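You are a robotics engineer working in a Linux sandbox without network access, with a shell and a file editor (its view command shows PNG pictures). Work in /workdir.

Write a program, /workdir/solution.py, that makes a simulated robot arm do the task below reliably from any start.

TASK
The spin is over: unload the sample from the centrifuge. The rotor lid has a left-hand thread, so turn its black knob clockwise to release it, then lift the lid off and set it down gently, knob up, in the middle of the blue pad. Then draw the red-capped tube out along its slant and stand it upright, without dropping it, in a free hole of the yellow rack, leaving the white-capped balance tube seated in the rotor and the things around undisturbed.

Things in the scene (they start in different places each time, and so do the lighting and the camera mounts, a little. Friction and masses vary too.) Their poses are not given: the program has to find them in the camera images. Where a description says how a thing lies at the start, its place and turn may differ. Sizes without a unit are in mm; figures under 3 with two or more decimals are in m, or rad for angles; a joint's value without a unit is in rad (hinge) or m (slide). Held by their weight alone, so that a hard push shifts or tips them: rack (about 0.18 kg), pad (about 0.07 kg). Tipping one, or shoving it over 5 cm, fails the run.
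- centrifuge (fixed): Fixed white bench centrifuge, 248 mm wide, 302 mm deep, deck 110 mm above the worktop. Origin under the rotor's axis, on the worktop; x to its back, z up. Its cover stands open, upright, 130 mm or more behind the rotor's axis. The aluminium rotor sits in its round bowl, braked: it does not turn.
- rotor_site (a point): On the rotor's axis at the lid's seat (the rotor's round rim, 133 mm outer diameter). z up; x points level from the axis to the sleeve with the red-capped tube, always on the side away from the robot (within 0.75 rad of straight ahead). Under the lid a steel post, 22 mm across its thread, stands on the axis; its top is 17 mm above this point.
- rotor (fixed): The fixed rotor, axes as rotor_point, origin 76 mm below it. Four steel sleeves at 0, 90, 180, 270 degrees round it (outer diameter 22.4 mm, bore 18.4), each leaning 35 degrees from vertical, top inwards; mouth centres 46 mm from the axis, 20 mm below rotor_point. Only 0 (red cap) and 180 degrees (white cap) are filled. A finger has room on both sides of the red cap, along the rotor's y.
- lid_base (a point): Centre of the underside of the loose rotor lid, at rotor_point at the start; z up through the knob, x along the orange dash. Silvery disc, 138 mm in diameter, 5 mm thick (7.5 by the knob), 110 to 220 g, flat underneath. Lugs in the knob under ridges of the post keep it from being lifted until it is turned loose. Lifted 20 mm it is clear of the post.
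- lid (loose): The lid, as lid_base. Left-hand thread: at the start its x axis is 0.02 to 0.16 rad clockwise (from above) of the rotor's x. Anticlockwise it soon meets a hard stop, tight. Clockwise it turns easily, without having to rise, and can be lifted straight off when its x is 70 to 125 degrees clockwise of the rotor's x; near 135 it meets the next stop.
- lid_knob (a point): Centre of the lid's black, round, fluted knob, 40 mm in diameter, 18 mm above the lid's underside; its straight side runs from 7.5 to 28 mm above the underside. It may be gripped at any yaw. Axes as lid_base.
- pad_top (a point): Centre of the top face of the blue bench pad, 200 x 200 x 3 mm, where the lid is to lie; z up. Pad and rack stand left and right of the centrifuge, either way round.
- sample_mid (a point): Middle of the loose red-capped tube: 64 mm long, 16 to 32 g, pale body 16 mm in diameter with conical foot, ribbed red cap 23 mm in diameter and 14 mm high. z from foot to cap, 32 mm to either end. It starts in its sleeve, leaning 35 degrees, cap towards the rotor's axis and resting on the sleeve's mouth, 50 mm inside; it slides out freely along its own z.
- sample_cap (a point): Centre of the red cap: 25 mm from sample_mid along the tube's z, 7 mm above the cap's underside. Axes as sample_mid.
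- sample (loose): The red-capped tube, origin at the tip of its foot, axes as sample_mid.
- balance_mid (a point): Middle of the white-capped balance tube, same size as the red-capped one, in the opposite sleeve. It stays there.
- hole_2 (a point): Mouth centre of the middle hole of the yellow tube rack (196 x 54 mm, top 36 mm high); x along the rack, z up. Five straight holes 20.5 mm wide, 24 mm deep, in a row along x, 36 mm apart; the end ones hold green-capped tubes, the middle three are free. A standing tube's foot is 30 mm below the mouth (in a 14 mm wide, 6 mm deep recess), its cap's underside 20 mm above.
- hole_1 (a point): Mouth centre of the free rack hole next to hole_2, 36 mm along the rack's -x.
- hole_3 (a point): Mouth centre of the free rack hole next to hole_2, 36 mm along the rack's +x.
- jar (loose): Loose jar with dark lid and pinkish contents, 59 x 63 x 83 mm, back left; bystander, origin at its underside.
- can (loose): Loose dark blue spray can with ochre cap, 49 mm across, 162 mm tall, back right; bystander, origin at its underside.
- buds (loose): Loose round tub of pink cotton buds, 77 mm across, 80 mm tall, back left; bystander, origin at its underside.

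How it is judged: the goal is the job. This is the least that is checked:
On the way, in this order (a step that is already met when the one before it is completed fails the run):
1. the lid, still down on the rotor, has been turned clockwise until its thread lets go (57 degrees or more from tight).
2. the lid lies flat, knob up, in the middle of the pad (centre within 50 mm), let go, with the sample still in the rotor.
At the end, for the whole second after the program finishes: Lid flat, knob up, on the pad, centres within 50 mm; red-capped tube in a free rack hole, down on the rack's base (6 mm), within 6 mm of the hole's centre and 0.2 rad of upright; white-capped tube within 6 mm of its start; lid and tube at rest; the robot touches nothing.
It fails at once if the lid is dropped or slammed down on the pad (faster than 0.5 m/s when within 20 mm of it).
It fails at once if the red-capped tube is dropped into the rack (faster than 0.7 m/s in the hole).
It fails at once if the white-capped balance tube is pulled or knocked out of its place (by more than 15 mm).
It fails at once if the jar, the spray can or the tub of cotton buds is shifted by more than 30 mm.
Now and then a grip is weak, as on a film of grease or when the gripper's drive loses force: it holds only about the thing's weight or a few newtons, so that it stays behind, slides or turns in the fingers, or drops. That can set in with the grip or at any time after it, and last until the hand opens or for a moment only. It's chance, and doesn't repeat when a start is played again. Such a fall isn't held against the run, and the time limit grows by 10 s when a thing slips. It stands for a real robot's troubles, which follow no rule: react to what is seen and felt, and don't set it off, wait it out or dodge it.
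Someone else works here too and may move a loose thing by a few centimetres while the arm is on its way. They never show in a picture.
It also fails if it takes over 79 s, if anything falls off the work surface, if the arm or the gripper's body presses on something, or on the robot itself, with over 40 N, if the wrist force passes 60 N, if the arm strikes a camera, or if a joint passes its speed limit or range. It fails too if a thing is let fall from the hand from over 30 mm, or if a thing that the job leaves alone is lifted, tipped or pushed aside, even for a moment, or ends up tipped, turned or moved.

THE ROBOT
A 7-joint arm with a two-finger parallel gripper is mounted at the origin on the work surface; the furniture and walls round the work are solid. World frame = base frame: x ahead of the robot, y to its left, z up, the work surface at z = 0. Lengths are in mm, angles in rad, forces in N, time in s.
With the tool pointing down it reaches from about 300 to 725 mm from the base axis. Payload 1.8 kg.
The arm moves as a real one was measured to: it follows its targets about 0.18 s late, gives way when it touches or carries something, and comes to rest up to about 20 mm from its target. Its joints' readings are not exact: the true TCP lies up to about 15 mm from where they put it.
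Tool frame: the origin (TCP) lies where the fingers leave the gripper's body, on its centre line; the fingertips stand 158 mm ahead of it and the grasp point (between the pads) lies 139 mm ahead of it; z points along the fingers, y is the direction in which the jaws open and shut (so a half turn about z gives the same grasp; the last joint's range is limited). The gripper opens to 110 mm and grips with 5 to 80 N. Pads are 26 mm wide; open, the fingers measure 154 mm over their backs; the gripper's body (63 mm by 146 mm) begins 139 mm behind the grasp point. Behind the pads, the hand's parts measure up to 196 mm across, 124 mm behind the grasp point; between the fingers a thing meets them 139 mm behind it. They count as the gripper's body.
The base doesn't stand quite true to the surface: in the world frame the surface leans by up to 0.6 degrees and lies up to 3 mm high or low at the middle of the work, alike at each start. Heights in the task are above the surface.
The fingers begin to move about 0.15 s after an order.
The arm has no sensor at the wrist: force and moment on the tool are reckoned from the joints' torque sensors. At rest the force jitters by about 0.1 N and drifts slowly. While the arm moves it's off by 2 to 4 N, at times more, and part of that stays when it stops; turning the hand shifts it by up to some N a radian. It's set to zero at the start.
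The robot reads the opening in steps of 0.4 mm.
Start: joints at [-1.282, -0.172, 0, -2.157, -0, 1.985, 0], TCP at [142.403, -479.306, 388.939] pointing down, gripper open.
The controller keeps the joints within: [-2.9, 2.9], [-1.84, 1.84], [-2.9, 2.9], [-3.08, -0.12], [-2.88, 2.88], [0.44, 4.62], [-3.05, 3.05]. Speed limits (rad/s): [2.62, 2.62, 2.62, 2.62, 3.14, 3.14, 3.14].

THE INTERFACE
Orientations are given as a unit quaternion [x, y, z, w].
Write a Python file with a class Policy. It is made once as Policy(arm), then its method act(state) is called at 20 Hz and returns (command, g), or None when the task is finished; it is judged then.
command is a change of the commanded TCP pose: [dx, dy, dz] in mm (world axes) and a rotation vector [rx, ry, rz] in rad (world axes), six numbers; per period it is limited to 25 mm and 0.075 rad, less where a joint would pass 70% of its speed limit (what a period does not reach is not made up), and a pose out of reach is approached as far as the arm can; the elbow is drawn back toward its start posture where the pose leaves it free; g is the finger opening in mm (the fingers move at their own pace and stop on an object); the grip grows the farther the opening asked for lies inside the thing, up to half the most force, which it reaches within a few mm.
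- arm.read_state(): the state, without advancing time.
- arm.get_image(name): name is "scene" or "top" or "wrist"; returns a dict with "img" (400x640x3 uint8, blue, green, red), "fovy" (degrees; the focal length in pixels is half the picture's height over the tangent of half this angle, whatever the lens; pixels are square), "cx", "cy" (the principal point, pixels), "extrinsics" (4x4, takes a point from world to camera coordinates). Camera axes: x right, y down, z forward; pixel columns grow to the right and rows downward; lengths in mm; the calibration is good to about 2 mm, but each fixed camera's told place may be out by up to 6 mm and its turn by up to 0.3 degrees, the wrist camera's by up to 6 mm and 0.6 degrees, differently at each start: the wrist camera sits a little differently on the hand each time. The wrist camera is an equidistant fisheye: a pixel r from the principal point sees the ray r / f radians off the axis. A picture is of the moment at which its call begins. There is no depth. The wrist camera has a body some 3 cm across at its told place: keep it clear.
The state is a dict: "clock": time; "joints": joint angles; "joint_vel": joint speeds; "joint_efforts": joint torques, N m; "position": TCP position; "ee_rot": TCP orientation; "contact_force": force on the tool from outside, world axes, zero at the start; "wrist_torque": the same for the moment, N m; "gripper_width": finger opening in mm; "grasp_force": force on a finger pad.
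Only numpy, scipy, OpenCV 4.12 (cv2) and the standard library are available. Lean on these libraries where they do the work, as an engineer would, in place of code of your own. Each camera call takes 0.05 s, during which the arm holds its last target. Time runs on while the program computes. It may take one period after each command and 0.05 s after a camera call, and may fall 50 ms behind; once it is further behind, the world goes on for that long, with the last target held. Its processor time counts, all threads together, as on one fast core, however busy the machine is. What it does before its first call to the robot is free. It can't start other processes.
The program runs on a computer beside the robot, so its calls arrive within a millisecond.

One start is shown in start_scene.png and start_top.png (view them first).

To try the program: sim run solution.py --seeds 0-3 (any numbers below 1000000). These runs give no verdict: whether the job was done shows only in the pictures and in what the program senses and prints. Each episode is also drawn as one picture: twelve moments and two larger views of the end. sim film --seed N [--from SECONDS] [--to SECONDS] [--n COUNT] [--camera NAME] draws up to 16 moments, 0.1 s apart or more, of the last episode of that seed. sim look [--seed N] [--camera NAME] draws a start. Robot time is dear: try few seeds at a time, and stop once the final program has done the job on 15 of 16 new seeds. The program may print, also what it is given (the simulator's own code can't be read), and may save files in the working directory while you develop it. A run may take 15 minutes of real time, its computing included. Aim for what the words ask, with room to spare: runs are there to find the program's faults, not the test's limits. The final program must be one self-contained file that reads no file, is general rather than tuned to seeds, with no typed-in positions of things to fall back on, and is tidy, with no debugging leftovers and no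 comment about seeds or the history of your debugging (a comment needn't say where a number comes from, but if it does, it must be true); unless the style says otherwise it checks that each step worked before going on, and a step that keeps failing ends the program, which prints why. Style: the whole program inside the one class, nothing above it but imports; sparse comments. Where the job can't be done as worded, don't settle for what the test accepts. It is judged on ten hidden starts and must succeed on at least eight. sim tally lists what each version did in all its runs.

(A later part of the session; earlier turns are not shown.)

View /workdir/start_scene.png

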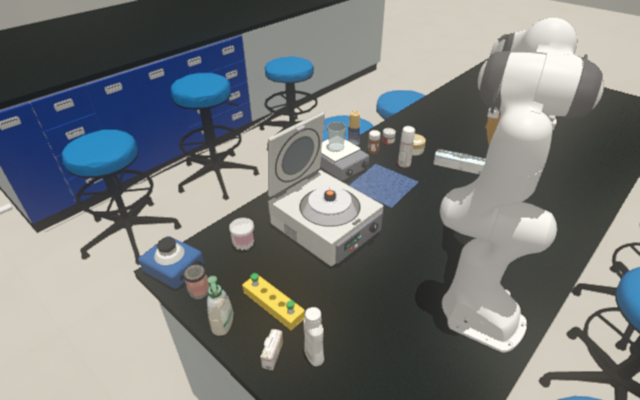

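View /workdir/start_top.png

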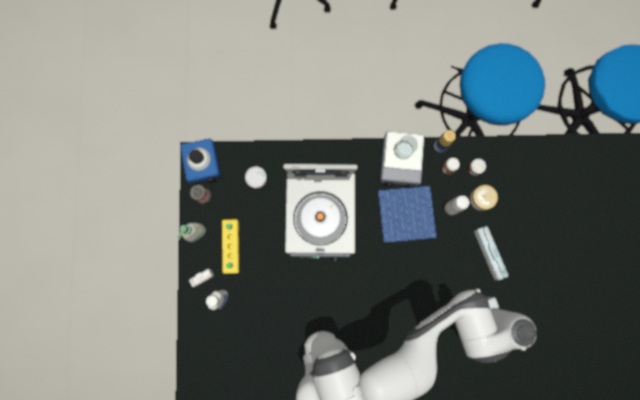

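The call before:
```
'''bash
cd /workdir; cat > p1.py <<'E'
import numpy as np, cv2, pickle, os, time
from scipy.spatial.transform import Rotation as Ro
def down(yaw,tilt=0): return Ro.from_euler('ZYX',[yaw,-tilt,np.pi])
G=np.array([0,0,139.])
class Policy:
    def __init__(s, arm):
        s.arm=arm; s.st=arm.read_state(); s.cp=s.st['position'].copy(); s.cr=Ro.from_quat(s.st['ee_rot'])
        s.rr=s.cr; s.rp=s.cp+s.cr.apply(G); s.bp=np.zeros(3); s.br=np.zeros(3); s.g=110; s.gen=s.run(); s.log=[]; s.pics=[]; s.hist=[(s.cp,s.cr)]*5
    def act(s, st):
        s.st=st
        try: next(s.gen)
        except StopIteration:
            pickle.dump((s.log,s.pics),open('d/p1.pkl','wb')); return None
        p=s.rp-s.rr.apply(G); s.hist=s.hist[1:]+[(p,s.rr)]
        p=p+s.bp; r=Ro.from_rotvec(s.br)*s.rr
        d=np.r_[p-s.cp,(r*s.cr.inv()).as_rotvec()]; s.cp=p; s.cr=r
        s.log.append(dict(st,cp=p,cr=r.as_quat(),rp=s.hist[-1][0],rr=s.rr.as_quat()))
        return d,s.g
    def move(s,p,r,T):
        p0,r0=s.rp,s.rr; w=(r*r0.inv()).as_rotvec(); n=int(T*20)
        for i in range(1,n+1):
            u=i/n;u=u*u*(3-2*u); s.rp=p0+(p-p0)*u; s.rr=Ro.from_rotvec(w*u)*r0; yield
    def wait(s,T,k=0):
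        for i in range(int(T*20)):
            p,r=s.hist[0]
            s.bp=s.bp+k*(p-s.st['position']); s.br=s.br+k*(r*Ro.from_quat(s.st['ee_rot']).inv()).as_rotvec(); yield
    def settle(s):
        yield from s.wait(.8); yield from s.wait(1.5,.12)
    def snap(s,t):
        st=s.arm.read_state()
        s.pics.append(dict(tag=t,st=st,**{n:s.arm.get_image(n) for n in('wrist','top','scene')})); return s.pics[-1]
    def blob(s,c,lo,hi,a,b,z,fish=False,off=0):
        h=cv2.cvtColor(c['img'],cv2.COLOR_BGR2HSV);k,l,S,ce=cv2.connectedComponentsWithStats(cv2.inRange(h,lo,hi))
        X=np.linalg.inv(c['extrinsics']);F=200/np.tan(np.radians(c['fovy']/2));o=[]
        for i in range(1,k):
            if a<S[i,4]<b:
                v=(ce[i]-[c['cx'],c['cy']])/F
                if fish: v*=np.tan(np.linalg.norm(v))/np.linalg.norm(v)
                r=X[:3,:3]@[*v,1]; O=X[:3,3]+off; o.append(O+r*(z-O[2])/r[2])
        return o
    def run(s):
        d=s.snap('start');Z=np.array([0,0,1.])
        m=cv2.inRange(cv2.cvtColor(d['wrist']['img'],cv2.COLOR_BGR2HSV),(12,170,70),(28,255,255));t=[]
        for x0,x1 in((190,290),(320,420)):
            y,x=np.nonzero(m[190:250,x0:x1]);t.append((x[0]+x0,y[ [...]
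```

View /workdir/m.png

```text
seed 0: ran (56.45 s)
  peaks (forces smoothed over 0.04 s; joint_speed as a share of its limit): {'wrist_N': 3.52, 'joint_speed': 0.42}
  printed:
    [(np.int64(227), np.int64(216)), (np.int64(376), np.int64(215))] [5.575878 0.149    1.342341]
    [517.91359342  11.18640218 160.        ] [ 412.29110743 -326.36145729    3.        ] [525.75678748 392.85896811  36.        ]
    [518.85799772   0.78908248 160.        ]
    [518.43178287   2.02876118 160.        ]
    [518.28648972   2.33803906 160.        ]
seed 0 drawn, picture: /workdir/pics/film_3_0.png
1 run
film_3_0.png
look_1.png
look_10.png
look_11.png
look_12.png
look_13.png
look_14.png
look_2.png
look_3.png
look_4.png
look_5.png
look_6.png
look_7.png
look_8.png
look_9.png
0.00 [ 143.1 -479.4  384.1] err [-0.4 -0.6 -0. ] bias [0. 0. 0.] rot [ 0.   0.  -0.1] F [0. 0. 0.] 110.4 0.0
0.40 [ 157.6 -460.5  384.3] err [-14.1 -19.3  -0.2] bias [0. 0. 0.] rot [ 0.   0.  -2.8] F [-0.6 -0.8  0.4] 84.7 0.0
0.65 [ 189.2 -419.1  384.7] err [-28.1 -48.8  -3.5] bias [0. 0. 0.] rot [ 0.3  0.4 -6.5] F [-1.2 -0.7  0.4] 69.9 0.0
0.90 [ 233.5 -361.3  385.3] err [-34.2 -66.7  -4.3] bias [0. 0. 0.] rot [ 0.3  0.8 -8.7] F [-1.8  0.2 -1.6] 69.9 0.0
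1.15 [ 285.8 -292.8  386. ] err [-37.1 -74.1  -2.3] bias [0. 0. 0.] rot [ -0.    0.4 -10.2] F [-3.  -0.9 -1. ] 69.9 0.0
1.40 [ 341.7 -219.6  386.7] err [-38.8 -73.6  -1.6] bias [0. 0. 0.] rot [ -0.3   0.1 -10.9] F [-4.5  1.8 -1.5] 69.9 0.0
1.65 [ 396.7 -147.6  387.4] err [-40.2 -67.4  -1.6] bias [0. 0. 0.] rot [ -0.6  -0.2 -10.6] F [-3.6  0.6 -2.6] 69.9 0.0
1.90 [446.2 -82.7 388.1] err [-47.7 -55.5  -3.1] bias [0. 0. 0.] rot [-0.9  0.  -9.4] F [-6.7 -2.2 -1.2] 69.9 0.0
2.15 [485.9 -30.8 388.6] err [-45.7 -42.5   0.2] bias [0. 0. 0.] rot [-0.7 -0.2 -7.3] F [-8.5 -1.  -1.3] 69.9 0.0
2.40 [511.1   2.3 388.9] err [-33.3 -26.1   0.1] bias [0. 0. 0.] rot [ 0.2 -0.1 -4.5] F [-9.  -2.1 -1.9] 69.9 0.0
2.65 [517.9  11.2 389. ] err [-13.9  -5.9  -1.7] bias [0. 0. 0.] rot [ 0.5  0.1 -0.7] F [-8.  -3.6 -1.3] 69.9 0.0
2.90 [517.9  11.2 389. ] err [-4.   2.5 -3.4] bias [0. 0. 0.] rot [0.8 0.2 0.8] F [-9.1 -4.2 -0.9] 69.9 0.0
3.15 [517.9  11.2 389. ] err [-3.5  0.2 -2.7] bias [0. 0. 0.] rot [0.8 0.1 0.8] F [-7.8 -4.1 -1.8] 69.9 0.0
3.40 [517.9  11.2 389. ] err [-3.7  0.5 -1.9] bias [0. 0. 0.] rot [0.7 0.  0.8] F [-8.5 -4.1 -1.1] 69.9 0.0
3.65 [517.9  11.2 389. ] err [-3.7  0.5 -1.7] bias [ 2.2 -0.4  1. ] rot [0.6 0.  0.8] F [-9.  -3.9 -1.7] 69.9 0.0
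3.90 [517.9  11.2 389. ] err [-2.2  0.2 -1.1] bias [ 4.  -0.5  1.9] rot [ 0.2 -0.   0.3] F [-9.3 -4.2 -1.4] 69.9 0.0
4.15 [517.9  11.2 389. ] err [-0.1  0.1 -0.4] bias [ 4.5 -0.6  2.3] rot [ 0.  -0.1  0.1] F [-9.7 -2.6 -0.9] 69.9 0.0
4.40 [517.9  11.2 389. ] err [ 1.  -0.  -0.3] bias [ 4.1 -0.6  2.4] rot [ 0.  -0.2 -0. ] F [-9.6 -3.1 -1.9] 69.9 0.0
4.65 [517.9  11.2 389. ] err [ 1.  -0.  -0.2] bias [ 3.5 -0.6  2.6] rot [ 0.  -0.2 -0. ] F [-9.6 -3.1 -1.8] 69.9 0.0
4.90 [517.9  11.2 389. ] err [1.  0.1 0.1] bias [ 2.9 -0.6  2.6] rot [ 0.  -0.2 -0. ] F [-9.7 -3.1 -1.9] 69.9 0.0
5.30 [518.1   9.6 381.2] err [0.8 1.6 7.8] bias [ 2.9 -0.6  2.6] rot [ 0.  -0.2  0. ] F [-9.6 -3.1 -1.8] 69.9 0.0
5.55 [518.4   6.  364. ] err [ 1.   3.5 20.2] bias [ 2.9 -0.6  2.6] rot [ 0.   0.4 -0. ] F [-9.  -3.3 -0.5] 69.9 0.0
5.80 [518.7   2.4 346.8] err [ 3.1  3.2 21.5] bias [ 2.9 -0.6  2.6] rot [ 0.1  0.7 -0.2] F [-9.6 -2.8 -0.9] 69.9 0.0
6.05 [518.9   0.8 339. ] err [ 3.7  1.4 10.5] bias [ 2.9 -0.6  2.6] rot [ 0.1  0.9 -0.4] F [-9.6 -2.8 -1. ] 69.9 0.0
6.30 [518.9   0.8 339. ] err [3.6 0.1 2.9] bias [ 2.9 -0.6  2.6] rot [ 0.1  1.1 -0.5] F [-8.3 -3.3 -1.7] 69.9 0.0
6.55 [518.9   0.8 339. ] err [3.7 0.4 3. ] bias [ 2.9 -0.6  2.6] rot [ 0.1  1.  -0.4] F [-8.4 -3.4 -1.1] 69.9 0.0
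6.80 [518.9   0.8 339. ] err [3.7 0.4 3. ] bias [ 2.9 -0.6  2.6] rot [ 0.1  1.  -0.4] F [-8.6 -3.1 -1.1] 69.9 0.0
7.05 [518.9   0.8 339. ] err [3.8 0.3 3.1] bias [ 1.1 -0.8  1.1] rot [ 0.1  1.  -0.4] F [-8.9 -3.3 -1.1] 69.9 0.0
7.30 [518.9   0.8 339. ] err [4.4 0.3 1.1] bias [-1.5 -1.  -0.2] rot [ 0.   0.6 -0.3] F [-8.3 -3.5 -1.3] 69.9 0.0
7.55 [518.9   0.8 339. ] err [ 3.8  0.3 -2.4] bias [-3.9 -1.1  0.5] rot [-0.   0.4 -0.3] F [-7.5 -3.2 -1.2] 69.9 0.0
7.80 [518.9   0.8 339. ] err [ 2.5  0.2 -2.8] bias [-5.8 -1.3  2.3] rot [-0.   0.2 -0.3] F [-6.9 -2.5 -1.7] 69.9 0.0
8.05 [518.9   0.8 339. ] err [ 0.6  0.2 -0.3] bias [-6.6 -1.4  3. ] rot [-0.1 -0.  -0.3] F [-7.  -2.7 -1.1] 69.9 0.0
8.30 [518.9   0.8 339. ] err [-0.6  0.2  0.9] bias [-6.5 -1.5  2.7] rot [-0.1 -0.1 -0.2] F [-7.9 -3.2 -0.6] 69.9 0.0
8.70 [518.8   0.9 337.4] err [-1.  0.  2.] bias [-6.4 -1.6  2.6] rot [-0.1 -0.1 -0.2] F [-8.  -3.3 -0.3] 69.9 0.0
8.95 [518.7   1.3 332.6] err [-1.1 -0.3  5.6] bias [-6.4 -1.6  2.6] rot [-0.1 -0.1 -0.2] F [-8.8 -3.7 -0. ] 69.9 0.0
9.20 [518.5   1.8 327.2] err [-2.2 -0.4  6.9] bias [-6.4 -1.6  2.6] rot [-0.1 -0.2 -0.2] F [-9.2 -4.5  0.4] 69.9 0.0
9.45 [518.4   2.  324.1] err [-3.5 -0.3  5.5] bias [-6.4 -1.6  2.6] rot [-0.1 -0.2 -0.1] F [-9.4 -3.9 -0.4] 69.9 0.0
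9.70 [518.4   2.  324. ] err [-4.4 -0.1  3.1] bias [-6.4 -1.6  2.6] rot [-0.1 -0.2 -0.1] F [-9.2 -5.2 -0.6] 69.9 0.0
9.95 [518.4   2.  324. ] err [-4.5 -0.1  3. ] bias [-6.4 -1.6  2.6] rot [-0.1 -0.3 -0. ] F [-9.1 -5.5 -0. ] 69.9 0.0
10.20 [518.4   2.  324. ] err [-4.4 -0.2  3. ] bias [-6.4 -1.6  2.6] rot [-0.1 -0.3 -0. ] F [-9.1 -5.5 -0.1] 69.9 0.0
10.45 [518.4   2.  324. ] err [-4.4 -0.2  3. ] bias [-4.8 -1.5  1.5] rot [-0.1 -0.3 -0. ] F [-9.1 -5.4 -0.1] 69.9 0.0
10.70 [518.4   2.  324. ] err [-4.4 -0.1  3. ] bias [-2.2 -1.4 -0.3] rot [-0.1 -0.3 -0. ] F [-9.  -5.3  0.3] 69.9 0.0
10.95 [518.4   2.  324. ] err [-3.8 -0.1  1.2] bias [ 0.3 -1.4 -1.6] rot [-0.1 -0.2 -0. ] F [-9.2 -4.4 -0.2] 69.9 0.0
11.20 [518.4   2.  324. ] err [-3.2 -0.1 -1.7] bias [ 2.3 -1.3 -1.2] rot [-0.  -0.1 -0. ] F [-10.   -4.5  -1.6] 69.9 0.0
11.45 [518.4   2.  324. ] err [-3.  -0.  -2.4] bias [ 4.2 -1.3  0.2] rot [-0. -0. -0.] F [-10.7  -4.5  -1.8] 69.9 0.0
11.70 [518.4   2.  324. ] err [-1.4  0.  -1. ] bias [ 5.5 -1.3  1.2] rot [-0.  -0.2 -0. ] F [-9.9 -3.9 -1.4] 69.9 0.0
12.10 [518.4   2.  322.7] err [0.9 0.  1. ] bias [ 5.6 -1.3  1.3] rot [ 0.  -0.4 -0. ] F [-8.5 -4.1 -2. ] 69.9 0.0
12.35 [518.4   2.1 316.6] err [ 1.  -0.1  6. ] bias [ 5.6 -1.3  1.3] rot [ 0.  -0.2  0. ] F [-9.4 -3.  -0.8] 69.9 0.0
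12.60 [518.3   2.3 308.9] err [ 1.7 -0.1  9.2] bias [ 5.6 -1.3  1.3] rot [0.  0.1 0. ] F [-8.  -2.8 -0.5] 69.9 0.0
12.85 [518.3   2.3 303.6] err [ 4.2 -0.1  7.7] bias [ 5.6 -1.3  1.3] rot [0.1 0.1 0. ] F [-8.1 -3.  -0.1] 69.9 0.0
13.10 [518.3   2.3 303. ] err [ 5.7 -0.   3.2] bias [ 5.6 -1.3  1.3] rot [0.1 0.2 0. ] F [-7.8 -3.7 -0. ] 69.9 0.0
13.35 [518.3   2.3 303. ] err [5.9 0.  2.4] bias [ 5.6 -1.3  1.3] rot [0.1 0.3 0. ] F [-8.5 -4.3  0.3] 69.9 0.0
13.60 [518.3   2.3 303. ] err [5.9 0.  2.4] bias [ 5.6 -1.3  1.3] rot [0.1 0.3 0. ] F [-8.7 -4.2  0.3] 69.9 0.0
13.85 [518.3   2.3 303. ] err [5.9 0.  2.4] bias [ 4.2 -1.3  0.7] rot [0.1 0.3 0. ] F [-8.6 -4.2  0.3] 69.9 0.0
14.10 [518.3   2.3 303. ] err [5.7 0.  1.7] bias [ 0.7 -1.3 -0.6] rot [0.1 0.2 0. ] F [-8.9 -3.9  0.5] 69.9 0.0
14.35 [518.3   2.3 303. ] err [ 4.2 -0.  -1.6] bias [-2.2 -1.3 -0.5] rot [0.  0.2 0.1] F [-9.1 -3.7 -0.2] 69.9 0.0
14.60 [518.3   2.3 303. ] err [ 3.2 -0.  -3.5] bias [-4.3 -1.3  1.3] rot [0.  0.3 0.1] F [-9.2 -4.8 -0.3] 69.9 0.0
14.85 [518.3   2.3 303. ] err [ 2.  -0.1 -2.2] bias [-5.9 -1.3  3.1] rot [0.  0.1 0.1] F [-8.9 -4.5 -1. ] 69.9 0.0
15.10 [518.3   2.3 303. ] err [ 0.4 -0.1  0.1] bias [-6.5 -1.3  3.5] rot [-0.  -0.1  0.1] F [-9.4 -4.2 -0.5] 69.9 0.0
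15.50 [518.3   2.3 303. ] err [-0.7 -0.1  0.5] bias [-6.5 -1.2  3.3] rot [-0.  -0.1  0.1] F [-9.9 -5.  -0.7] 69.9 0.0
15.75 [518.3   2.3 303. ] err [-0.8 -0.1  0.5] bias [-6.5 -1.2  3.3] rot [-0.  -0.1  0.1] F [-9.2 -5.2 -0.8] 34.8 40.0
16.00 [518.3   2.3 303. ] err [-0.8 -0.1  0.5] bias [-6.5 -1.2  3.3] rot [-0.  -0.1  0.1] F [-9.3 -5.1 -0.8] 34.8 40.0
16.25 [518.3   2.3 303. ] err [-0.8 -0.1  0.5] bias [-6.5 -1.2  3.3] rot [-0.  -0.1  0.1] F [-9.4 -5.1 -0.8] 34.8 40.0
16.50 [518.3   2.3 303. ] err [-0.8 -0.1  0.5] bias [-6.5 -1.2  3.3] rot [-0.  -0.1  0.1] F [-9.4 -5.1 -0.9] 34.8 40.0
16.90 [518.3   2.3 303. ] err [-0.8 -0.1  0.5] bias [-6.5 -1.2  3.3] rot [-0.  -0.1  1.6] F [-9.4 -5.  -0.8] 34.8 40.0
17.15 [518.3   2.3 303. ] err [-0.8 -0.4  0.5] bias [-6.5 -1.2  3.3] rot [-0.  -0.1  8. ] F [-9.6 -4.  -0.3] 34.8 40.0
17.40 [518.3   2.3 303. ] err [-0.8 -0.4  0.5] bias [-6.5 -1.2  3.3] rot [-0.  -0.1 12.9] F [-8.6 -3.9 -1.2] 34.8 40.0
17.65 [518.3   2.3 303. ] err [-0.7 -0.2  0.7] bias [-6.5 -1.2  3.3] rot [-0.1 -0.1 15.8] F [-7.6 -1.6 -2.8] 34.8 40.0
17.90 [518.3   2.3 303. ] err [-0.6  0.8  1. ] bias [-6.5 -1.2  3.3] rot [-0.2 -0.1 16.8] F [-4.6  0.9 -1.9] 34.8 40.0
18.15 [518.3   2.3 303. ] err [-0.6  2.7  1.2] bias [-6.5 -1.2  3.3] rot [-0.3 -0.2 15.7] F [-1.9  1.5 -0.9] 34.8 40.0
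18.40 [518.3   2.3 303. ] err [-0.5  4.1  1.4] bias [-6.5 -1.2  3.3] rot [-0.3 -0.2 12.7] F [ 0.9  0.2 -0.8] 34.8 40.0
18.65 [518.3   2.3 303. ] err [-0.2  3.4  1.5] bias [-6.5 -1.2  3.3] rot [-0.3 -0.3  7.6] F [ 2.1  2.2 -1.9] 34.8 40.0
18.90 [518.3   2.3 303. ] err [-0.2  4.1  1.5] bias [-6.5 -1.2  3.3] rot [-0.3 -0.3  2.1] F [ 4.8  0.3 -2.1] 34.8 40.0
19.15 [518.3   2.3 303. ] err [-0.2  4.1  1.5] bias [-6.5 -1.2  3.3] rot [-0.3 -0.3  1.1] F [ 5.4  0.1 -2.2] 34.8 40.0
19.40 [518.3   2.3 303. ] err [-0.2  4.1  1.5] bias [-6.5 -1.2  3.3] rot [-0.3 -0.4  1.1] F [ 5.   0.2 -2.4] 34.8 40.0
19.80 [518.3   2.3 303.5] err [-0.2  4.1  1.1] bias [-6.5 -1.2  3.3] rot [-0.3 -0.3  1.1] F [ 5.2  0.5 -2.2] 34.8 40.0
20.05 [518.3   2.3 308.4] err [-0.2  4.1 -3.8] bias [-6.5 -1.2  3.3] rot [-0.3 -0.3  1.1] F [ 5.2  0.5 -2.3] 34.8 40.0
20.30 [518.3   2.3 317.3] err [ -0.1   4.1 -12.1] bias [-6.5 -1.2  3.3] rot [-0.3 -0.4  1. ] F [ 4.2 -0.6 -3.5] 34.8 40.0
20.55 [518.3   2.3 328.6] err [ -0.4   2.5 -18.3] bias [-6.5 -1.2  3.3] rot [-0.4 -0.8  0.9] F [ 4.6 -1.3 -3.9] 34.8 40.0
20.80 [518.3   2.3 340.9] err [ -2.3   2.1 -19.4] bias [-6.5 -1.2  3.3] rot [-0.5 -0.8  0.9] F [ 1.2  0.  -2.4] 34.8 40.0
21.05 [518.3   2.3 352.6] err [ -3.2   1.6 -18. ] bias [-6.5 -1.2  3.3] rot [-0.5 -0.8  0.8] F [ 0.8 -0.6 -2.8] 34.8 40.0
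21.30 [518.3   2.3 362.1] err [ -3.    1.4 -15.9] bias [-6.5 -1.2  3.3] rot [-0.5 -0.8  0.8] F [ 0.2  1.  -2.5] 34.8 40.0
21.55 [518.3   2.3 367.9] err [ -2.7   1.2 -12.4] bias [-6.5 -1.2  3.3] rot [-0.5 -0.9  0.8] F [ 2.1  0.9 -3.6] 34.8 40.0
21.80 [518.3   2.3 369. ] err [-2.6  0.9 -7.9] bias [-6.5 -1.2  3.3] rot [-0.5 -0.9  0.7] F [ 2.6  1.2 -3.4] 34.8 40.0
22.05 [518.3   2.3 369. ] err [-2.5  0.7 -7. ] bias [-6.5 -1.2  3.3] rot [-0.5 -0.9  0.7] F [ 2.1  0.8 -2.7] 34.8 40.0
22.30 [518.3   2.3 369. ] err [-2.6  0.5 -7. ] bias [-6.5 -1.2  3.3] rot [-0.5 -0.9  0.7] F [ 2.2  0.8 -2.9] 34.8 40.0
22.55 [518.1   1.7 369. ] err [-2.4  1.  -7. ] bias [-6.5 -1.2  3.3] rot [-0.5 -0.9  0.6] F [ 2.3  0.9 -3. ] 34.8 40.0
22.95 [511.8 -17.6 369. ] err [ 3.8 18.9 -7. ] bias [-6.5 -1.2  3.3] rot [-0.6 -0.9 -3.3] F [ 2.4  1.  -2.5] 34.8 40.0
23.20 [498.6 -58.6 369. ] err [15.3 41.4 -5.2] bias [-6.5 -1.2  3.3] rot [-0.8 -0.8 -7.8] F [-0.9  2.8 -2.1] 34.8 40.0
23.45 [ 481.  -113.4  369. ] err [22.7 50.8 -3.5] bias [-6.5 -1.2  3.3] rot [ -0.8  -0.8 -10.4] F [-0.1  2.1 -2.2] 34.8 40.0
23.70 [ 461.3 -174.3  369. ] err [22.6 52.3 -2.7] bias [-6.5 -1.2  3.3] rot [ -0.8  -0.8 -11.7] F [-1.2  1.1 -2.2] 34.8 40.0
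23.95 [ 442.2 -233.8  369. ] err [19.  49.5 -2. ] bias [-6.5 -1.2  3.3] rot [ -0.7  -0.8 -11.6] F [-3.5  1.1 -3.5] 34.8 40.0
24.20 [ 426.  -283.9  369. ] err [ 8.9 43.7 -3.4] bias [-6.5 -1.2  3.3] rot [ -0.3  -0.8 -10. ] F [-4.  -0.4 -2.6] 34.8 40.0
24.45 [ 415.3 -317.2  369. ] err [-2.2 31.9 -1.1] bias [-6.5 -1.2  3.3] rot [-0.3 -1.1 -6.9] F [-7.6 -0.8 -3.5] 34.8 40.0
24.70 [ 412.3 -326.4  368.5] err [-9.4 10.2 -0.1] bias [-6.5 -1.2  3.3] rot [-0.9 -1.  -2.6] F [-8.1 -0.1 -2.5] 34.8 40.0
24.95 [ 412.3 -326.4  352.4] err [-11.    0.8  13.3] bias [-6.5 -1.2  3.3] rot [-1.1 -0.5 -0.9] F [-7.5 -0.5 -2.5] 34.8 40.0
25.20 [ 412.3 -326.4  320.2] err [-7.5  1.2 34.6] bias [-6.5 -1.2  3.3] rot [-1.  -0.1 -0.6] F [-7.7 -0.1 -2.3] 34.8 40.0
25.45 [ 412.3 -326.4  281. ] err [-6.   0.  40.7] bias [-6.5 -1.2  3.3] rot [-1.  -0.1 -0.5] F [-6.3 -0.3 -2.1] 34.8 40.0
25.70 [ 412.3 -326.4  243.6] err [-6.5  0.3 36.9] bias [-6.5 -1.2  3.3] rot [-1.  -0.  -0.5] F [-7.  -1.6 -0.3] 34.8 40.0
25.95 [ 412.3 -326.4  216.8] err [-6.9  0.8 26.4] bias [-6.5 -1.2  3.3] rot [-0.9  0.  -0.5] F [-5.5 -2.3 -0.6] 34.8 40.0
26.20 [ 412.3 -326.4  209. ] err [-7.1  0.9  7.8] bias [-6.5 -1.2  3.3] rot [-0.8  0.2 -0.5] F [-7.2 -2.1 -3.4] 34.8 40.0
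26.45 [ 412.3 -326.4  209. ] err [-6.9  0.6 -0.4] bias [-6.5 -1.2  3.3] rot [-0.8  0.4 -0.5] F [-7.8 -1.8 -2.9] 34.8 40.0
26.70 [ 412.3 -326.4  209. ] err [-6.7  0.5 -0.5] bias [-6.5 -1.2  3.3] rot [-0.7  0.2 -0.5] F [-8.2 -2.  -2.9] 34.8 40.0
26.95 [ 412.3 -326.4  209. ] err [-6.6  0.6 -0.6] bias [-6.5 -1.2  3.3] rot [-0.6  0.2 -0.5] F [-8.1 -2.4 -2.9] 34.8 40.0
27.20 [ 412.3 -326.4  209. ] err [-6.4  0.9 -0.8] bias [-2.5 -1.7  3.7] rot [-0.5  0.1 -0.5] F [-7.6 -1.9 -2.9] 34.8 40.0
27.45 [ 412.3 -326.4  209. ] err [-5.3  2.3 -0.9] bias [ 0.9 -2.6  4.3] rot [-0.4  0.  -0.2] F [-6.2 -1.4 -2.7] 34.8 40.0
27.70 [ 412.3 -326.4  209. ] err [-3.   2.3  0.7] bias [ 3.3 -4.1  4.3] rot [-0.4 -0.3  0. ] F [-7.3 -0.5 -3. ] 34.8 40.0
27.95 [ 412.3 -326.4  209. ] err [-0.9  0.8  2. ] bias [ 4.4 -5.   3.3] rot [-0.4 -0.5  0. ] F [-8.5 -0.8 -2.4] 34.8 40.0
28.20 [ 412.3 -326.4  209. ] err [ 0.4 -0.4  0.4] bias [ 4.4 -5.   2.6] rot [-0.3 -0.5  0. ] F [-8.  -0.4 -2.8] 34.8 40.0
28.45 [ 412.3 -326.4  209. ] err [ 1.1 -0.8 -1.1] bias [ 3.9 -4.6  3. ] rot [-0.3 -0.4  0. ] F [-7.  -0.3 -2.3] 34.8 40.0
28.85 [ 412.3 -326.4  204. ] err [ 1.4 -0.9  3.6] bias [ 3.9 -4.6  3. ] rot [-0.2 -0.4  0. ] F [-6.6  0.1 -2.4] 34.8 40.0
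29.10 [ 412.3 -326.4  199. ] err [ 0.8 -0.3  5. ] bias [ 3.9 -4.6  3. ] rot [ 0.1 -0.2  0. ] F [-6.3 -2.  -1.7] 34.8 40.0
29.35 [ 412.3 -326.4  194. ] err [-0.2  0.5  5. ] bias [ 3.9 -4.6  3. ] rot [0.4 0.3 0. ] F [-6.4 -1.2 -1.5] 34.8 40.0
29.60 [ 412.3 -326.4  189. ] err [-1.1  1.2  5.6] bias [ 3.9 -4.6  3. ] rot [0.7 0.6 0. ] F [-7.5 -1.  -3. ] 34.8 40.0
29.85 [ 412.3 -326.4  184. ] err [-0.9  1.1  6.1] bias [ 3.9 -4.6  3. ] rot [0.8 0.7 0. ] F [-6.2  0.2 -2.2] 34.8 40.0
30.10 [ 412.3 -326.4  179. ] err [-0.5  0.8  6.2] bias [ 3.9 -4.6  3. ] rot [0.8 0.7 0. ] F [-6.5 -0.9 -1.4] 34.8 40.0
30.35 [ 412.3 -326.4  174. ] err [-0.2  0.5  6.3] bias [ 3.9 -4.6  3. ] rot [0.8 0.7 0. ] F [-5.2 -0.4 -1.9] 34.8 40.0
30.60 [ 412.3 -326.4  169. ] err [0.2 0.3 6.4] bias [ 3.9 -4.6  3. ] rot [0.8 0.7 0. ] F [-5.1 -0.6 -1.1] 34.8 40.0
30.85 [ 412.3 -326.4  165. ] err [0.5 0.1 6. ] bias [ 3.9 -4.6  3. ] rot [0.8 0.7 0. ] F [-6.9  0.3  5.6] 34.8 40.0
31.10 [ 412.3 -326.4  165. ] err [ 0.9 -0.3  5.8] bias [ 3.9 -4.6  3. ] rot [ 0.7  0.5 -0. ] F [-6.8 -0.7  1.6] 59.3 0.0
31.35 [ 412.3 -326.4  165. ] err [ 1.  -0.3  4.1] bias [ 3.9 -4.6  3. ] rot [ 0.8  0.5 -0. ] F [-5.5 -1.1  0.5] 69.9 0.0
31.60 [ 412.3 -326.4  165. ] err [ 1.  -0.2  4. ] bias [ 3.9 -4.6  3. ] rot [ 0.8  0.5 -0. ] F [-5.8 -1.   0.4] 69.9 0.0
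32.00 [ 412.3 -326.4  187.9] err [  1.1  -0.3 -18.8] bias [ 3.9 -4.6  3. ] rot [ 0.8  0.5 -0. ] F [-5.9 -0.6  0.3] 69.9 0.0
32.25 [ 412.3 -326.4  241.7] err [  6.2  -4.  -59.7] bias [ 3.9 -4.6  3. ] rot [ 0.4 -0.2 -0. ] F [-6.6 -0.9 -2.6] 69.9 0.0
32.50 [ 412.3 -326.4  304.5] err [ 10.   -6.5 -68.3] bias [ 3.9 -4.6  3. ] rot [ 0.7 -0.3  0. ] F [-7.  -0.9 -2.3] 69.9 0.0
32.75 [ 412.3 -326.4  353.9] err [  9.4  -5.5 -47.7] bias [ 3.9 -4.6  3. ] rot [ 0.7 -0.8  0.1] F [-6.9 -1.3  1.5] 69.9 0.0
33.00 [ 412.5 -325.8  368.9] err [  7.3  -4.5 -12.4] bias [ 3.9 -4.6  3. ] rot [ 0.6 -1.2  0.2] F [-6.3  0.4  1.2] 69.9 0.0
33.25 [ 418.7 -306.4  367.2] err [  1.8 -22.6   2.5] bias [ 3.9 -4.6  3. ] rot [ 0.5 -1.4 -1.3] F [-6.4 -1.2 -1.3] 69.9 0.0
33.50 [ 431.9 -265.5  363.4] err [ -1.9 -48.2   4.2] bias [ 3.9 -4.6  3. ] rot [ 0.7 -1.  -3. ] F [-7.9 -0.6 -1.5] 69.9 0.0
33.75 [ 449.6 -210.7  358.4] err [ -3.  -62.    3.2] bias [ 3.9 -4.6  3. ] rot [ 1.  -0.1 -3.2] F [-7.5 -1.9 -1.8] 69.9 0.0
34.00 [ 469.3 -149.7  352.9] err [ -5.4 -64.    5.4] bias [ 3.9 -4.6  3. ] rot [ 1.   0.7 -3.4] F [-6.9 -2.5 -0.9] 69.9 0.0
34.25 [488.4 -90.3 347.5] err [ -6.8 -59.5   6.7] bias [ 3.9 -4.6  3. ] rot [ 1.   0.9 -3.2] F [-7.8 -3.2  0.3] 69.9 0.0
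34.50 [504.6 -40.1 342.9] err [ -7.9 -49.4   7.7] bias [ 3.9 -4.6  3. ] rot [ 0.7  0.6 -2.5] F [-8.4 -3.1  0.4] 69.9 0.0
34.75 [515.3  -6.9 339.8] err [ -8.8 -33.2   7.2] bias [ 3.9 -4.6  3. ] rot [ 0.5  0.3 -1.2] F [-8.7 -4.1 -0.6] 69.9 0.0
35.00 [518.3   2.3 339. ] err [ -5.5 -11.7   2.3] bias [ 3.9 -4.6  3. ] rot [0.7 0.3 0.7] F [-9.  -2.1 -1.7] 69.9 0.0
35.25 [518.3   2.3 339. ] err [-1.8 -3.6  1. ] bias [ 3.9 -4.6  3. ] rot [0.8 0.3 1.5] F [-9.6 -4.  -1.3] 69.9 0.0
35.50 [518.3   2.3 339. ] err [-1.4 -5.3  1.3] bias [ 3.9 -4.6  3. ] rot [0.9 0.3 1.3] F [-9.6 -4.9 -1.5] 69.9 0.0
35.75 [518.3   2.3 339. ] err [-1.4 -5.1  1.5] bias [ 3.9 -4.6  3. ] rot [1.  0.3 1.3] F [-9.8 -4.9 -1.4] 69.9 0.0
36.00 [518.3   2.3 339. ] err [-1.4 -4.4  1.6] bias [ 4.7 -1.7  2.1] rot [1.1 0.2 1.2] F [-10.3  -5.1   0.2] 69.9 0.0
36.25 [518.3   2.3 339. ] err [-0.7 -1.   1.1] bias [ 5.3 -0.3  1.3] rot [0.9 0.1 0.5] F [-8.3 -3.8 -0.1] 69.9 0.0
36.50 [518.3   2.3 339. ] err [0.  0.9 0.2] bias [ 5.4 -0.5  1. ] rot [0.3 0.1 0.1] F [-9.8 -3.2 -1.2] 69.9 0.0
36.75 [518.3   2.3 339. ] err [ 0.3  0.2 -0.1] bias [ 5.3 -0.8  1. ] rot [ 0.   0.  -0.1] F [-10.5  -3.3  -1. ] 69.9 0.0
37.00 [518.3   2.3 339. ] err [ 0.4 -0.3  0. ] bias [ 5.1 -0.7  1. ] rot [-0.   0.  -0.1] F [-9.5 -3.  -0.4] 69.9 0.0
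37.25 [518.3   2.3 339. ] err [ 0.4 -0.1  0.1] bias [ 4.9 -0.6  1. ] rot [-0.  0. -0.] F [-9.3 -3.6 -0.1] 69.9 0.0
37.65 [514.7   2.3 338.5] err [4.2 0.1 0.7] bias [ 4.9 -0.6  1. ] rot [0.  1.4 0. ] F [-9.7 -4.3  0.1] 69.9 0.0
37.90 [505.3   2.3 336.8] err [18.1  0.   2.4] bias [ 4.9 -0.6  1. ] rot [0.  3.6 0. ] F [-9.9 -4.3  0.4] 69.9 0.0
38.15 [492.1   2.3 333.3] err [29.6 -0.2 -0.5] bias [ 4.9 -0.6  1. ] rot [-0.1  5.4 -0. ] F [-8.2 -5.4 -1.8] 69.9 0.0
38.40 [477.2   2.3 327.8] err [32.6 -0.4  1.9] bias [ 4.9 -0.6  1. ] rot [-0.5  6.2 -0. ] F [-8.  -4.  -1.1] 69.9 0.0
38.65 [462.9   2.3 320.6] err [31.  -0.7  4.4] bias [ 4.9 -0.6  1. ] rot [-0.8  6.1 -0.1] F [-9.  -2.1 -3.9] 69.9 0.0
38.90 [450.9   2.3 313.1] err [27.  -1.1  4.5] bias [ 4.9 -0.6  1. ] rot [-1.   5.3 -0.1] F [-6.8 -3.3 -3.7] 69.9 0.0
39.15 [442.8   2.3 307.1] err [21.2 -1.4  2.7] bias [ 4.9 -0.6  1. ] rot [-1.1  3.9 -0.2] F [-7.9 -0.8 -3.8] 69.9 0.0
39.40 [439.8   2.3 304.7] err [14.4 -1.7 -1. ] bias [ 4.9 -0.6  1. ] rot [-1.2  1.8 -0.3] F [-6.8 -2.7 -4. ] 69.9 0.0
39.65 [439.8   2.3 304.7] err [10.3 -1.9 -3.6] bias [ 4.9 -0.6  1. ] rot [-1.1  0.7 -0.4] F [-7.3 -2.2 -3.7] 69.9 0.0
39.90 [439.8   2.3 304.7] err [10.2 -1.7 -2.8] bias [ 4.9 -0.6  1. ] rot [-1.2  0.6 -0.4] F [-7.  -1.9 -3.5] 69.9 0.0
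40.15 [439.8   2.3 304.7] err [10.2 -1.6 -2.7] bias [ 4.9 -0.6  1. ] rot [-1.2  0.5 -0.4] F [-7.  -2.  -4.1] 69.9 0.0
40.40 [439.8   2.3 304.7] err [10.2 -1.6 -2.6] bias [-0.   0.2  2.2] rot [-1.1  0.5 -0.4] F [-6.8 -2.1 -3.7] 69.9 0.0
40.65 [439.8   2.3 304.7] err [ 6.8 -0.7 -1.9] bias [-5.2  0.8  3.6] rot [-0.6  0.4 -0.3] F [-7.  -1.1 -2.9] 69.9 0.0
40.90 [439.8   2.3 304.7] err [ 1.4  0.1 -0.1] bias [-7.3  1.   4.2] rot [-0.2  0.  -0.2] F [-8.8 -2.1 -3.7] 69.9 0.0
41.15 [439.8   2.3 304.7] err [-1.6  0.4  1. ] bias [-6.9  0.8  3.7] rot [-0.  -0.2 -0.2] F [-7.6 -2.8 -4.3] 69.9 0.0
41.40 [439.8   2.3 304.7] err [-1.9  0.3  1. ] bias [-5.7  0.5  3.1] rot [ 0.1 -0.2 -0.2] F [-6.9 -2.9 -4.6] 69.9 0.0
41.65 [439.8   2.3 304.7] err [-1.9  0.2  1. ] bias [-4.5  0.4  2.5] rot [ 0.1 -0.2 -0.2] F [-7.  -2.4 -4.9] 69.9 0.0
42.05 [441.9  13.3 307.1] err [ -4.1 -10.6  -1.4] bias [-4.3  0.4  2.4] rot [ 0.2 -1.1 -0.2] F [-7.1 -2.7 -5.1] 69.9 0.0
42.30 [449.9  52.8 315.6] err [-12.  -39.1  -9.9] bias [-4.3  0.4  2.4] rot [ 0.2 -4.3  0.4] F [-8.  -6.5 -5.3] 69.9 0.0
42.55 [462.3 112.4 327.6] err [-20.3 -52.7 -14. ] bias [-4.3  0.4  2.4] rot [ 0.8 -6.   0.8] F [-8.1 -4.4 -3.2] 69.9 0.0
42.80 [477.7 183.  340.3] err [-27.2 -65.3  -9.4] bias [-4.3  0.4  2.4] rot [ 0.5 -7.4  0.6] F [-9.5 -2.4 -3. ] 69.9 0.0
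43.05 [494.  255.4 351.8] err [-31.2 -69.9  -5.7] bias [-4.3  0.4  2.4] rot [ 0.3 -8.   0.6] F [-8.2 -4.7 -2.4] 69.9 0.0
43.30 [509.  320.5 360.7] err [-31.6 -63.5  -2.3] bias [-4.3  0.4  2.4] rot [ 0.5 -7.6  0.8] F [-8.3 -3.5 -1.4] 69.9 0.0
43.55 [520.2 369.1 366.5] err [-26.9 -48.8   0. ] bias [-4.3  0.4  2.4] rot [ 0.8 -6.1  0.9] F [-10.4  -3.7  -2.4] 69.9 0.0
43.80 [525.6 392.1 368.9] err [-18.6 -23.2   0.5] bias [-4.3  0.4  2.4] rot [ 1.2 -3.7  1. ] F [-7.8 -4.1 -2.1] 69.9 0.0
44.05 [525.8 392.9 358.6] err [-8.1 -1.2  9.1] bias [-4.3  0.4  2.4] rot [ 1.4 -1.8  1.1] F [-9.2 -5.5 -0.5] 69.9 0.0
44.30 [525.8 392.9 326.5] err [-4.2 -0.8 31.4] bias [-4.3  0.4  2.4] rot [ 0.7 -1.3  0.9] F [-9.8 -3.2 -1. ] 69.9 0.0
44.55 [525.8 392.9 290.6] err [-2.8 -0.3 39.3] bias [-4.3  0.4  2.4] rot [ 0.3 -0.8  0.8] F [-9.4 -3.2  0.7] 69.9 0.0
44.80 [525.8 392.9 269.7] err [-2.7  0.2 21.1] bias [-4.3  0.4  2.4] rot [ 0.2 -0.5  0.9] F [-9.4 -4.2 -0.4] 69.9 0.0
45.05 [525.8 392.9 269. ] err [-2.7 -0.3  0.8] bias [-4.3  0.4  2.4] rot [-0.1 -0.4  0.9] F [-8.6 -4.9 -1.8] 69.9 0.0
45.30 [525.8 392.9 269. ] err [-2.2 -0.2 -0.6] bias [-4.3  0.4  2.4] rot [-0.4 -0.7  0.9] F [-9.4 -4.8 -1.6] 69.9 0.0
45.55 [525.8 392.9 269. ] err [-2.2  0.1 -1.5] bias [-4.3  0.4  2.4] rot [-0.5 -0.8  0.7] F [-9.4 -5.  -1.5] 69.9 0.0
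45.80 [525.8 392.9 269. ] err [-2.2  0.3 -2.2] bias [-3.5  0.3  3.1] rot [-0.5 -0.8  0.4] F [-9.7 -4.7 -0.9] 69.9 0.0
46.05 [525.8 392.9 269. ] err [-2.2  0.  -2.8] bias [-2.2  0.2  4.6] rot [-0.3 -0.5 -0.1] F [-9.3 -3.7 -1.2] 69.9 0.0
46.30 [525.8 392.9 269. ] err [-1.3 -0.5 -2.4] bias [-1.2  0.4  6.3] rot [-0.1 -0.4 -0.7] F [-9.4 -3.9 -1.2] 69.9 0.0
46.55 [525.8 392.9 269. ] err [ 0.1  0.1 -0.6] bias [-0.9  0.5  7.1] rot [ 0.2 -0.4 -0.5] F [-9.9 -4.9 -1.6] 69.9 0.0
46.80 [525.8 392.9 269. ] err [0.7 0.5 0.2] bias [-1.2  0.2  7.1] rot [ 0.3 -0.5 -0.2] F [-8.9 -4.6 -1. ] 69.9 0.0
47.05 [525.8 392.9 269. ] err [0.8 0.6 0.1] bias [-1.7 -0.2  7. ] rot [ 0.3 -0.4 -0. ] F [-9.1 -4.1 -1.3] 69.9 0.0
47.45 [527.3 392.9 269. ] err [-0.7  0.6 -0.2] bias [-1.9 -0.3  7. ] rot [ 0.3 -0.4  0. ] F [-9.2 -3.7 -0.7] 69.9 0.0
47.70 [528.8 392.9 269. ] err [-1.1  0.1  0.5] bias [-1.9 -0.3  7. ] rot [ 0.3 -0.5  0. ] F [-9.9 -4.4  0.1] 69.9 0.0
47.95 [528.8 392.9 269. ] err [ 0.1 -0.5  1.4] bias [-1.9 -0.3  7. ] rot [ 0.4 -0.6  0. ] F [-9.  -3.8 -0.4] 69.9 0.0
48.20 [528.8 392.9 269. ] err [-0.1 -0.2  1.3] bias [-1.9 -0.3  7. ] rot [ 0.3 -0.6  0. ] F [-9.5 -4.1 -0.4] 69.9 0.0
48.45 [528.8 392.9 269. ] err [-0.1 -0.2  1.2] bias [-1.9 -0.3  6.8] rot [ 0.3 -0.6  0. ] F [-9.3 -4.2 -0.4] 69.9 0.0
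48.70 [528.8 392.9 269. ] err [-0.3 -0.4  1.2] bias [-1.8 -0.1  6.1] rot [ 0.3 -0.5  0. ] F [-8.7 -3.2 -0.1] 69.9 0.0
48.95 [528.8 392.9 269. ] err [-0.9 -0.8  1.6] bias [-1.3  0.3  5.3] rot [ 0.1 -0.2 -0. ] F [-8.2 -2.4 -0.4] 69.9 0.0
49.20 [528.8 392.9 269. ] err [-1.2 -1.   1.8] bias [-0.7  0.9  4.2] rot [ 0.  -0.1 -0. ] F [-9.1 -2.5  0.6] 69.9 0.0
49.45 [528.8 392.9 269. ] err [-1.3 -1.   1.7] bias [0.1 1.4 3.2] rot [ 0. -0. -0.] F [-8.7 -2.5  0.4] 69.9 0.0
49.70 [528.8 392.9 269. ] err [-1.  -0.8  1.3] bias [0.8 2.  2.2] rot [ 0. -0. -0.] F [-8.5 -2.7  0. ] 69.9 0.0
49.95 [528.8 393.1 269. ] err [-0.4 -0.5  0.3] bias [1.1 2.3 1.8] rot [-0.  0. -0.] F [-8.7 -4.   0.7] 69.9 0.0
50.20 [528.8 395.9 269. ] err [ 0.  -2.5 -0.2] bias [1.1 2.3 1.8] rot [-0.  0.  0.] F [-8.4 -3.8  0.1] 69.9 0.0
50.45 [528.8 395.9 269. ] err [-0.1 -0.1 -0. ] bias [1.1 2.3 1.8] rot [0.  0.  0.1] F [-8.1 -3.6 -0.4] 69.9 0.0
50.70 [528.8 395.9 269. ] err [ 0.1  0.2 -0.2] bias [1.1 2.3 1.8] rot [0.  0.  0.1] F [-8.4 -3.7 -0.5] 69.9 0.0
50.95 [528.8 395.9 269. ] err [ 0.2  0.  -0.2] bias [1.1 2.3 1.8] rot [0.  0.  0.1] F [-8.5 -3.7 -0.8] 69.9 0.0
51.20 [528.8 395.9 269. ] err [ 0.2  0.1 -0.2] bias [1.  2.2 1.9] rot [0. 0. 0.] F [-8.7 -3.9 -0.9] 69.9 0.0
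51.45 [528.8 395.9 269. ] err [ 0.2  0.1 -0.2] bias [0.9 2.2 2. ] rot [0. 0. 0.] F [-8.7 -3.6 -1. ] 69.9 0.0
51.70 [528.8 395.9 269. ] err [ 0.2  0.1 -0.2] bias [0.8 2.1 2.1] rot [-0.  0. -0.] F [-8.6 -3.7 -0.9] 69.9 0.0
51.95 [528.8 395.9 269. ] err [ 0.2  0.1 -0.2] bias [0.7 2.  2.3] rot [-0.  0. -0.] F [-8.6 -3.8 -1. ] 69.9 0.0
52.20 [528.8 395.9 269. ] err [ 0.1  0.1 -0.2] bias [0.6 1.9 2.4] rot [-0.  0. -0.] F [-8.6 -3.8 -1.3] 69.9 0.0
52.45 [528.8 395.9 269. ] err [ 0.2  0.1 -0.2] bias [0.5 1.9 2.5] rot [-0.  0. -0.] F [-8.7 -4.  -1.3] 69.9 0.0
52.70 [526.5 393.6 269. ] err [ 2.4  2.3 -0.2] bias [0.5 1.8 2.5] rot [-0.  0.  0.] F [-8.7 -4.1 -1.4] 69.9 0.0
52.95 [525.8 392.9 269. ] err [ 3.4  2.8 -0.2] bias [0.5 1.8 2.5] rot [-0.  0.  0.] F [-8.3 -4.  -1.4] 69.9 0.0
53.20 [525.8 392.9 269. ] err [ 3.5  2.6 -0.2] bias [0.5 1.8 2.5] rot [-0.  0.  0.] F [-8.5 -3.7 -1. ] 69.9 0.0
53.45 [525.8 392.9 269. ] err [ 3.5  2.7 -0.3] bias [0.5 1.8 2.5] rot [-0.  0.  0.] F [-8.5 -3.5 -0.8] 69.9 0.0
53.70 [525.8 392.9 269. ] err [ 3.5  2.7 -0.3] bias [-0.3  1.2  2.6] rot [-0.  0.  0.] F [-8.5 -3.7 -1. ] 69.9 0.0
53.95 [525.8 392.9 269. ] err [ 3.5  2.7 -0.3] bias [-2.4 -0.4  2.8] rot [-0.  0.  0.] F [-8.5 -3.7 -1. ] 69.9 0.0
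54.20 [525.8 392.9 269. ] err [ 3.5  2.7 -0.3] bias [-4.5 -2.   2.9] rot [-0.  0.  0.] F [-8.5 -3.7 -0.8] 69.9 0.0
54.45 [525.8 392.9 269. ] err [ 3.   2.4 -1.1] bias [-6.4 -3.6  3.3] rot [-0.1  0.1  0. ] F [-8.  -2.1  0.1] 69.9 0.0
54.70 [525.8 392.9 269. ] err [ 2.1  1.7 -2.4] bias [-7.9 -4.7  4.5] rot [-0.2  0.2  0. ] F [-8.6 -2.9 -0.5] 69.9 0.0
54.95 [525.8 392.9 269. ] err [ 0.8  0.6 -1.4] bias [-8.7 -5.4  5.7] rot [-0.2  0.3  0. ] F [-10.1  -2.1  -0.8] 69.9 0.0

real	3m17.006s
user	0m0.027s
sys	0m0.016s
```

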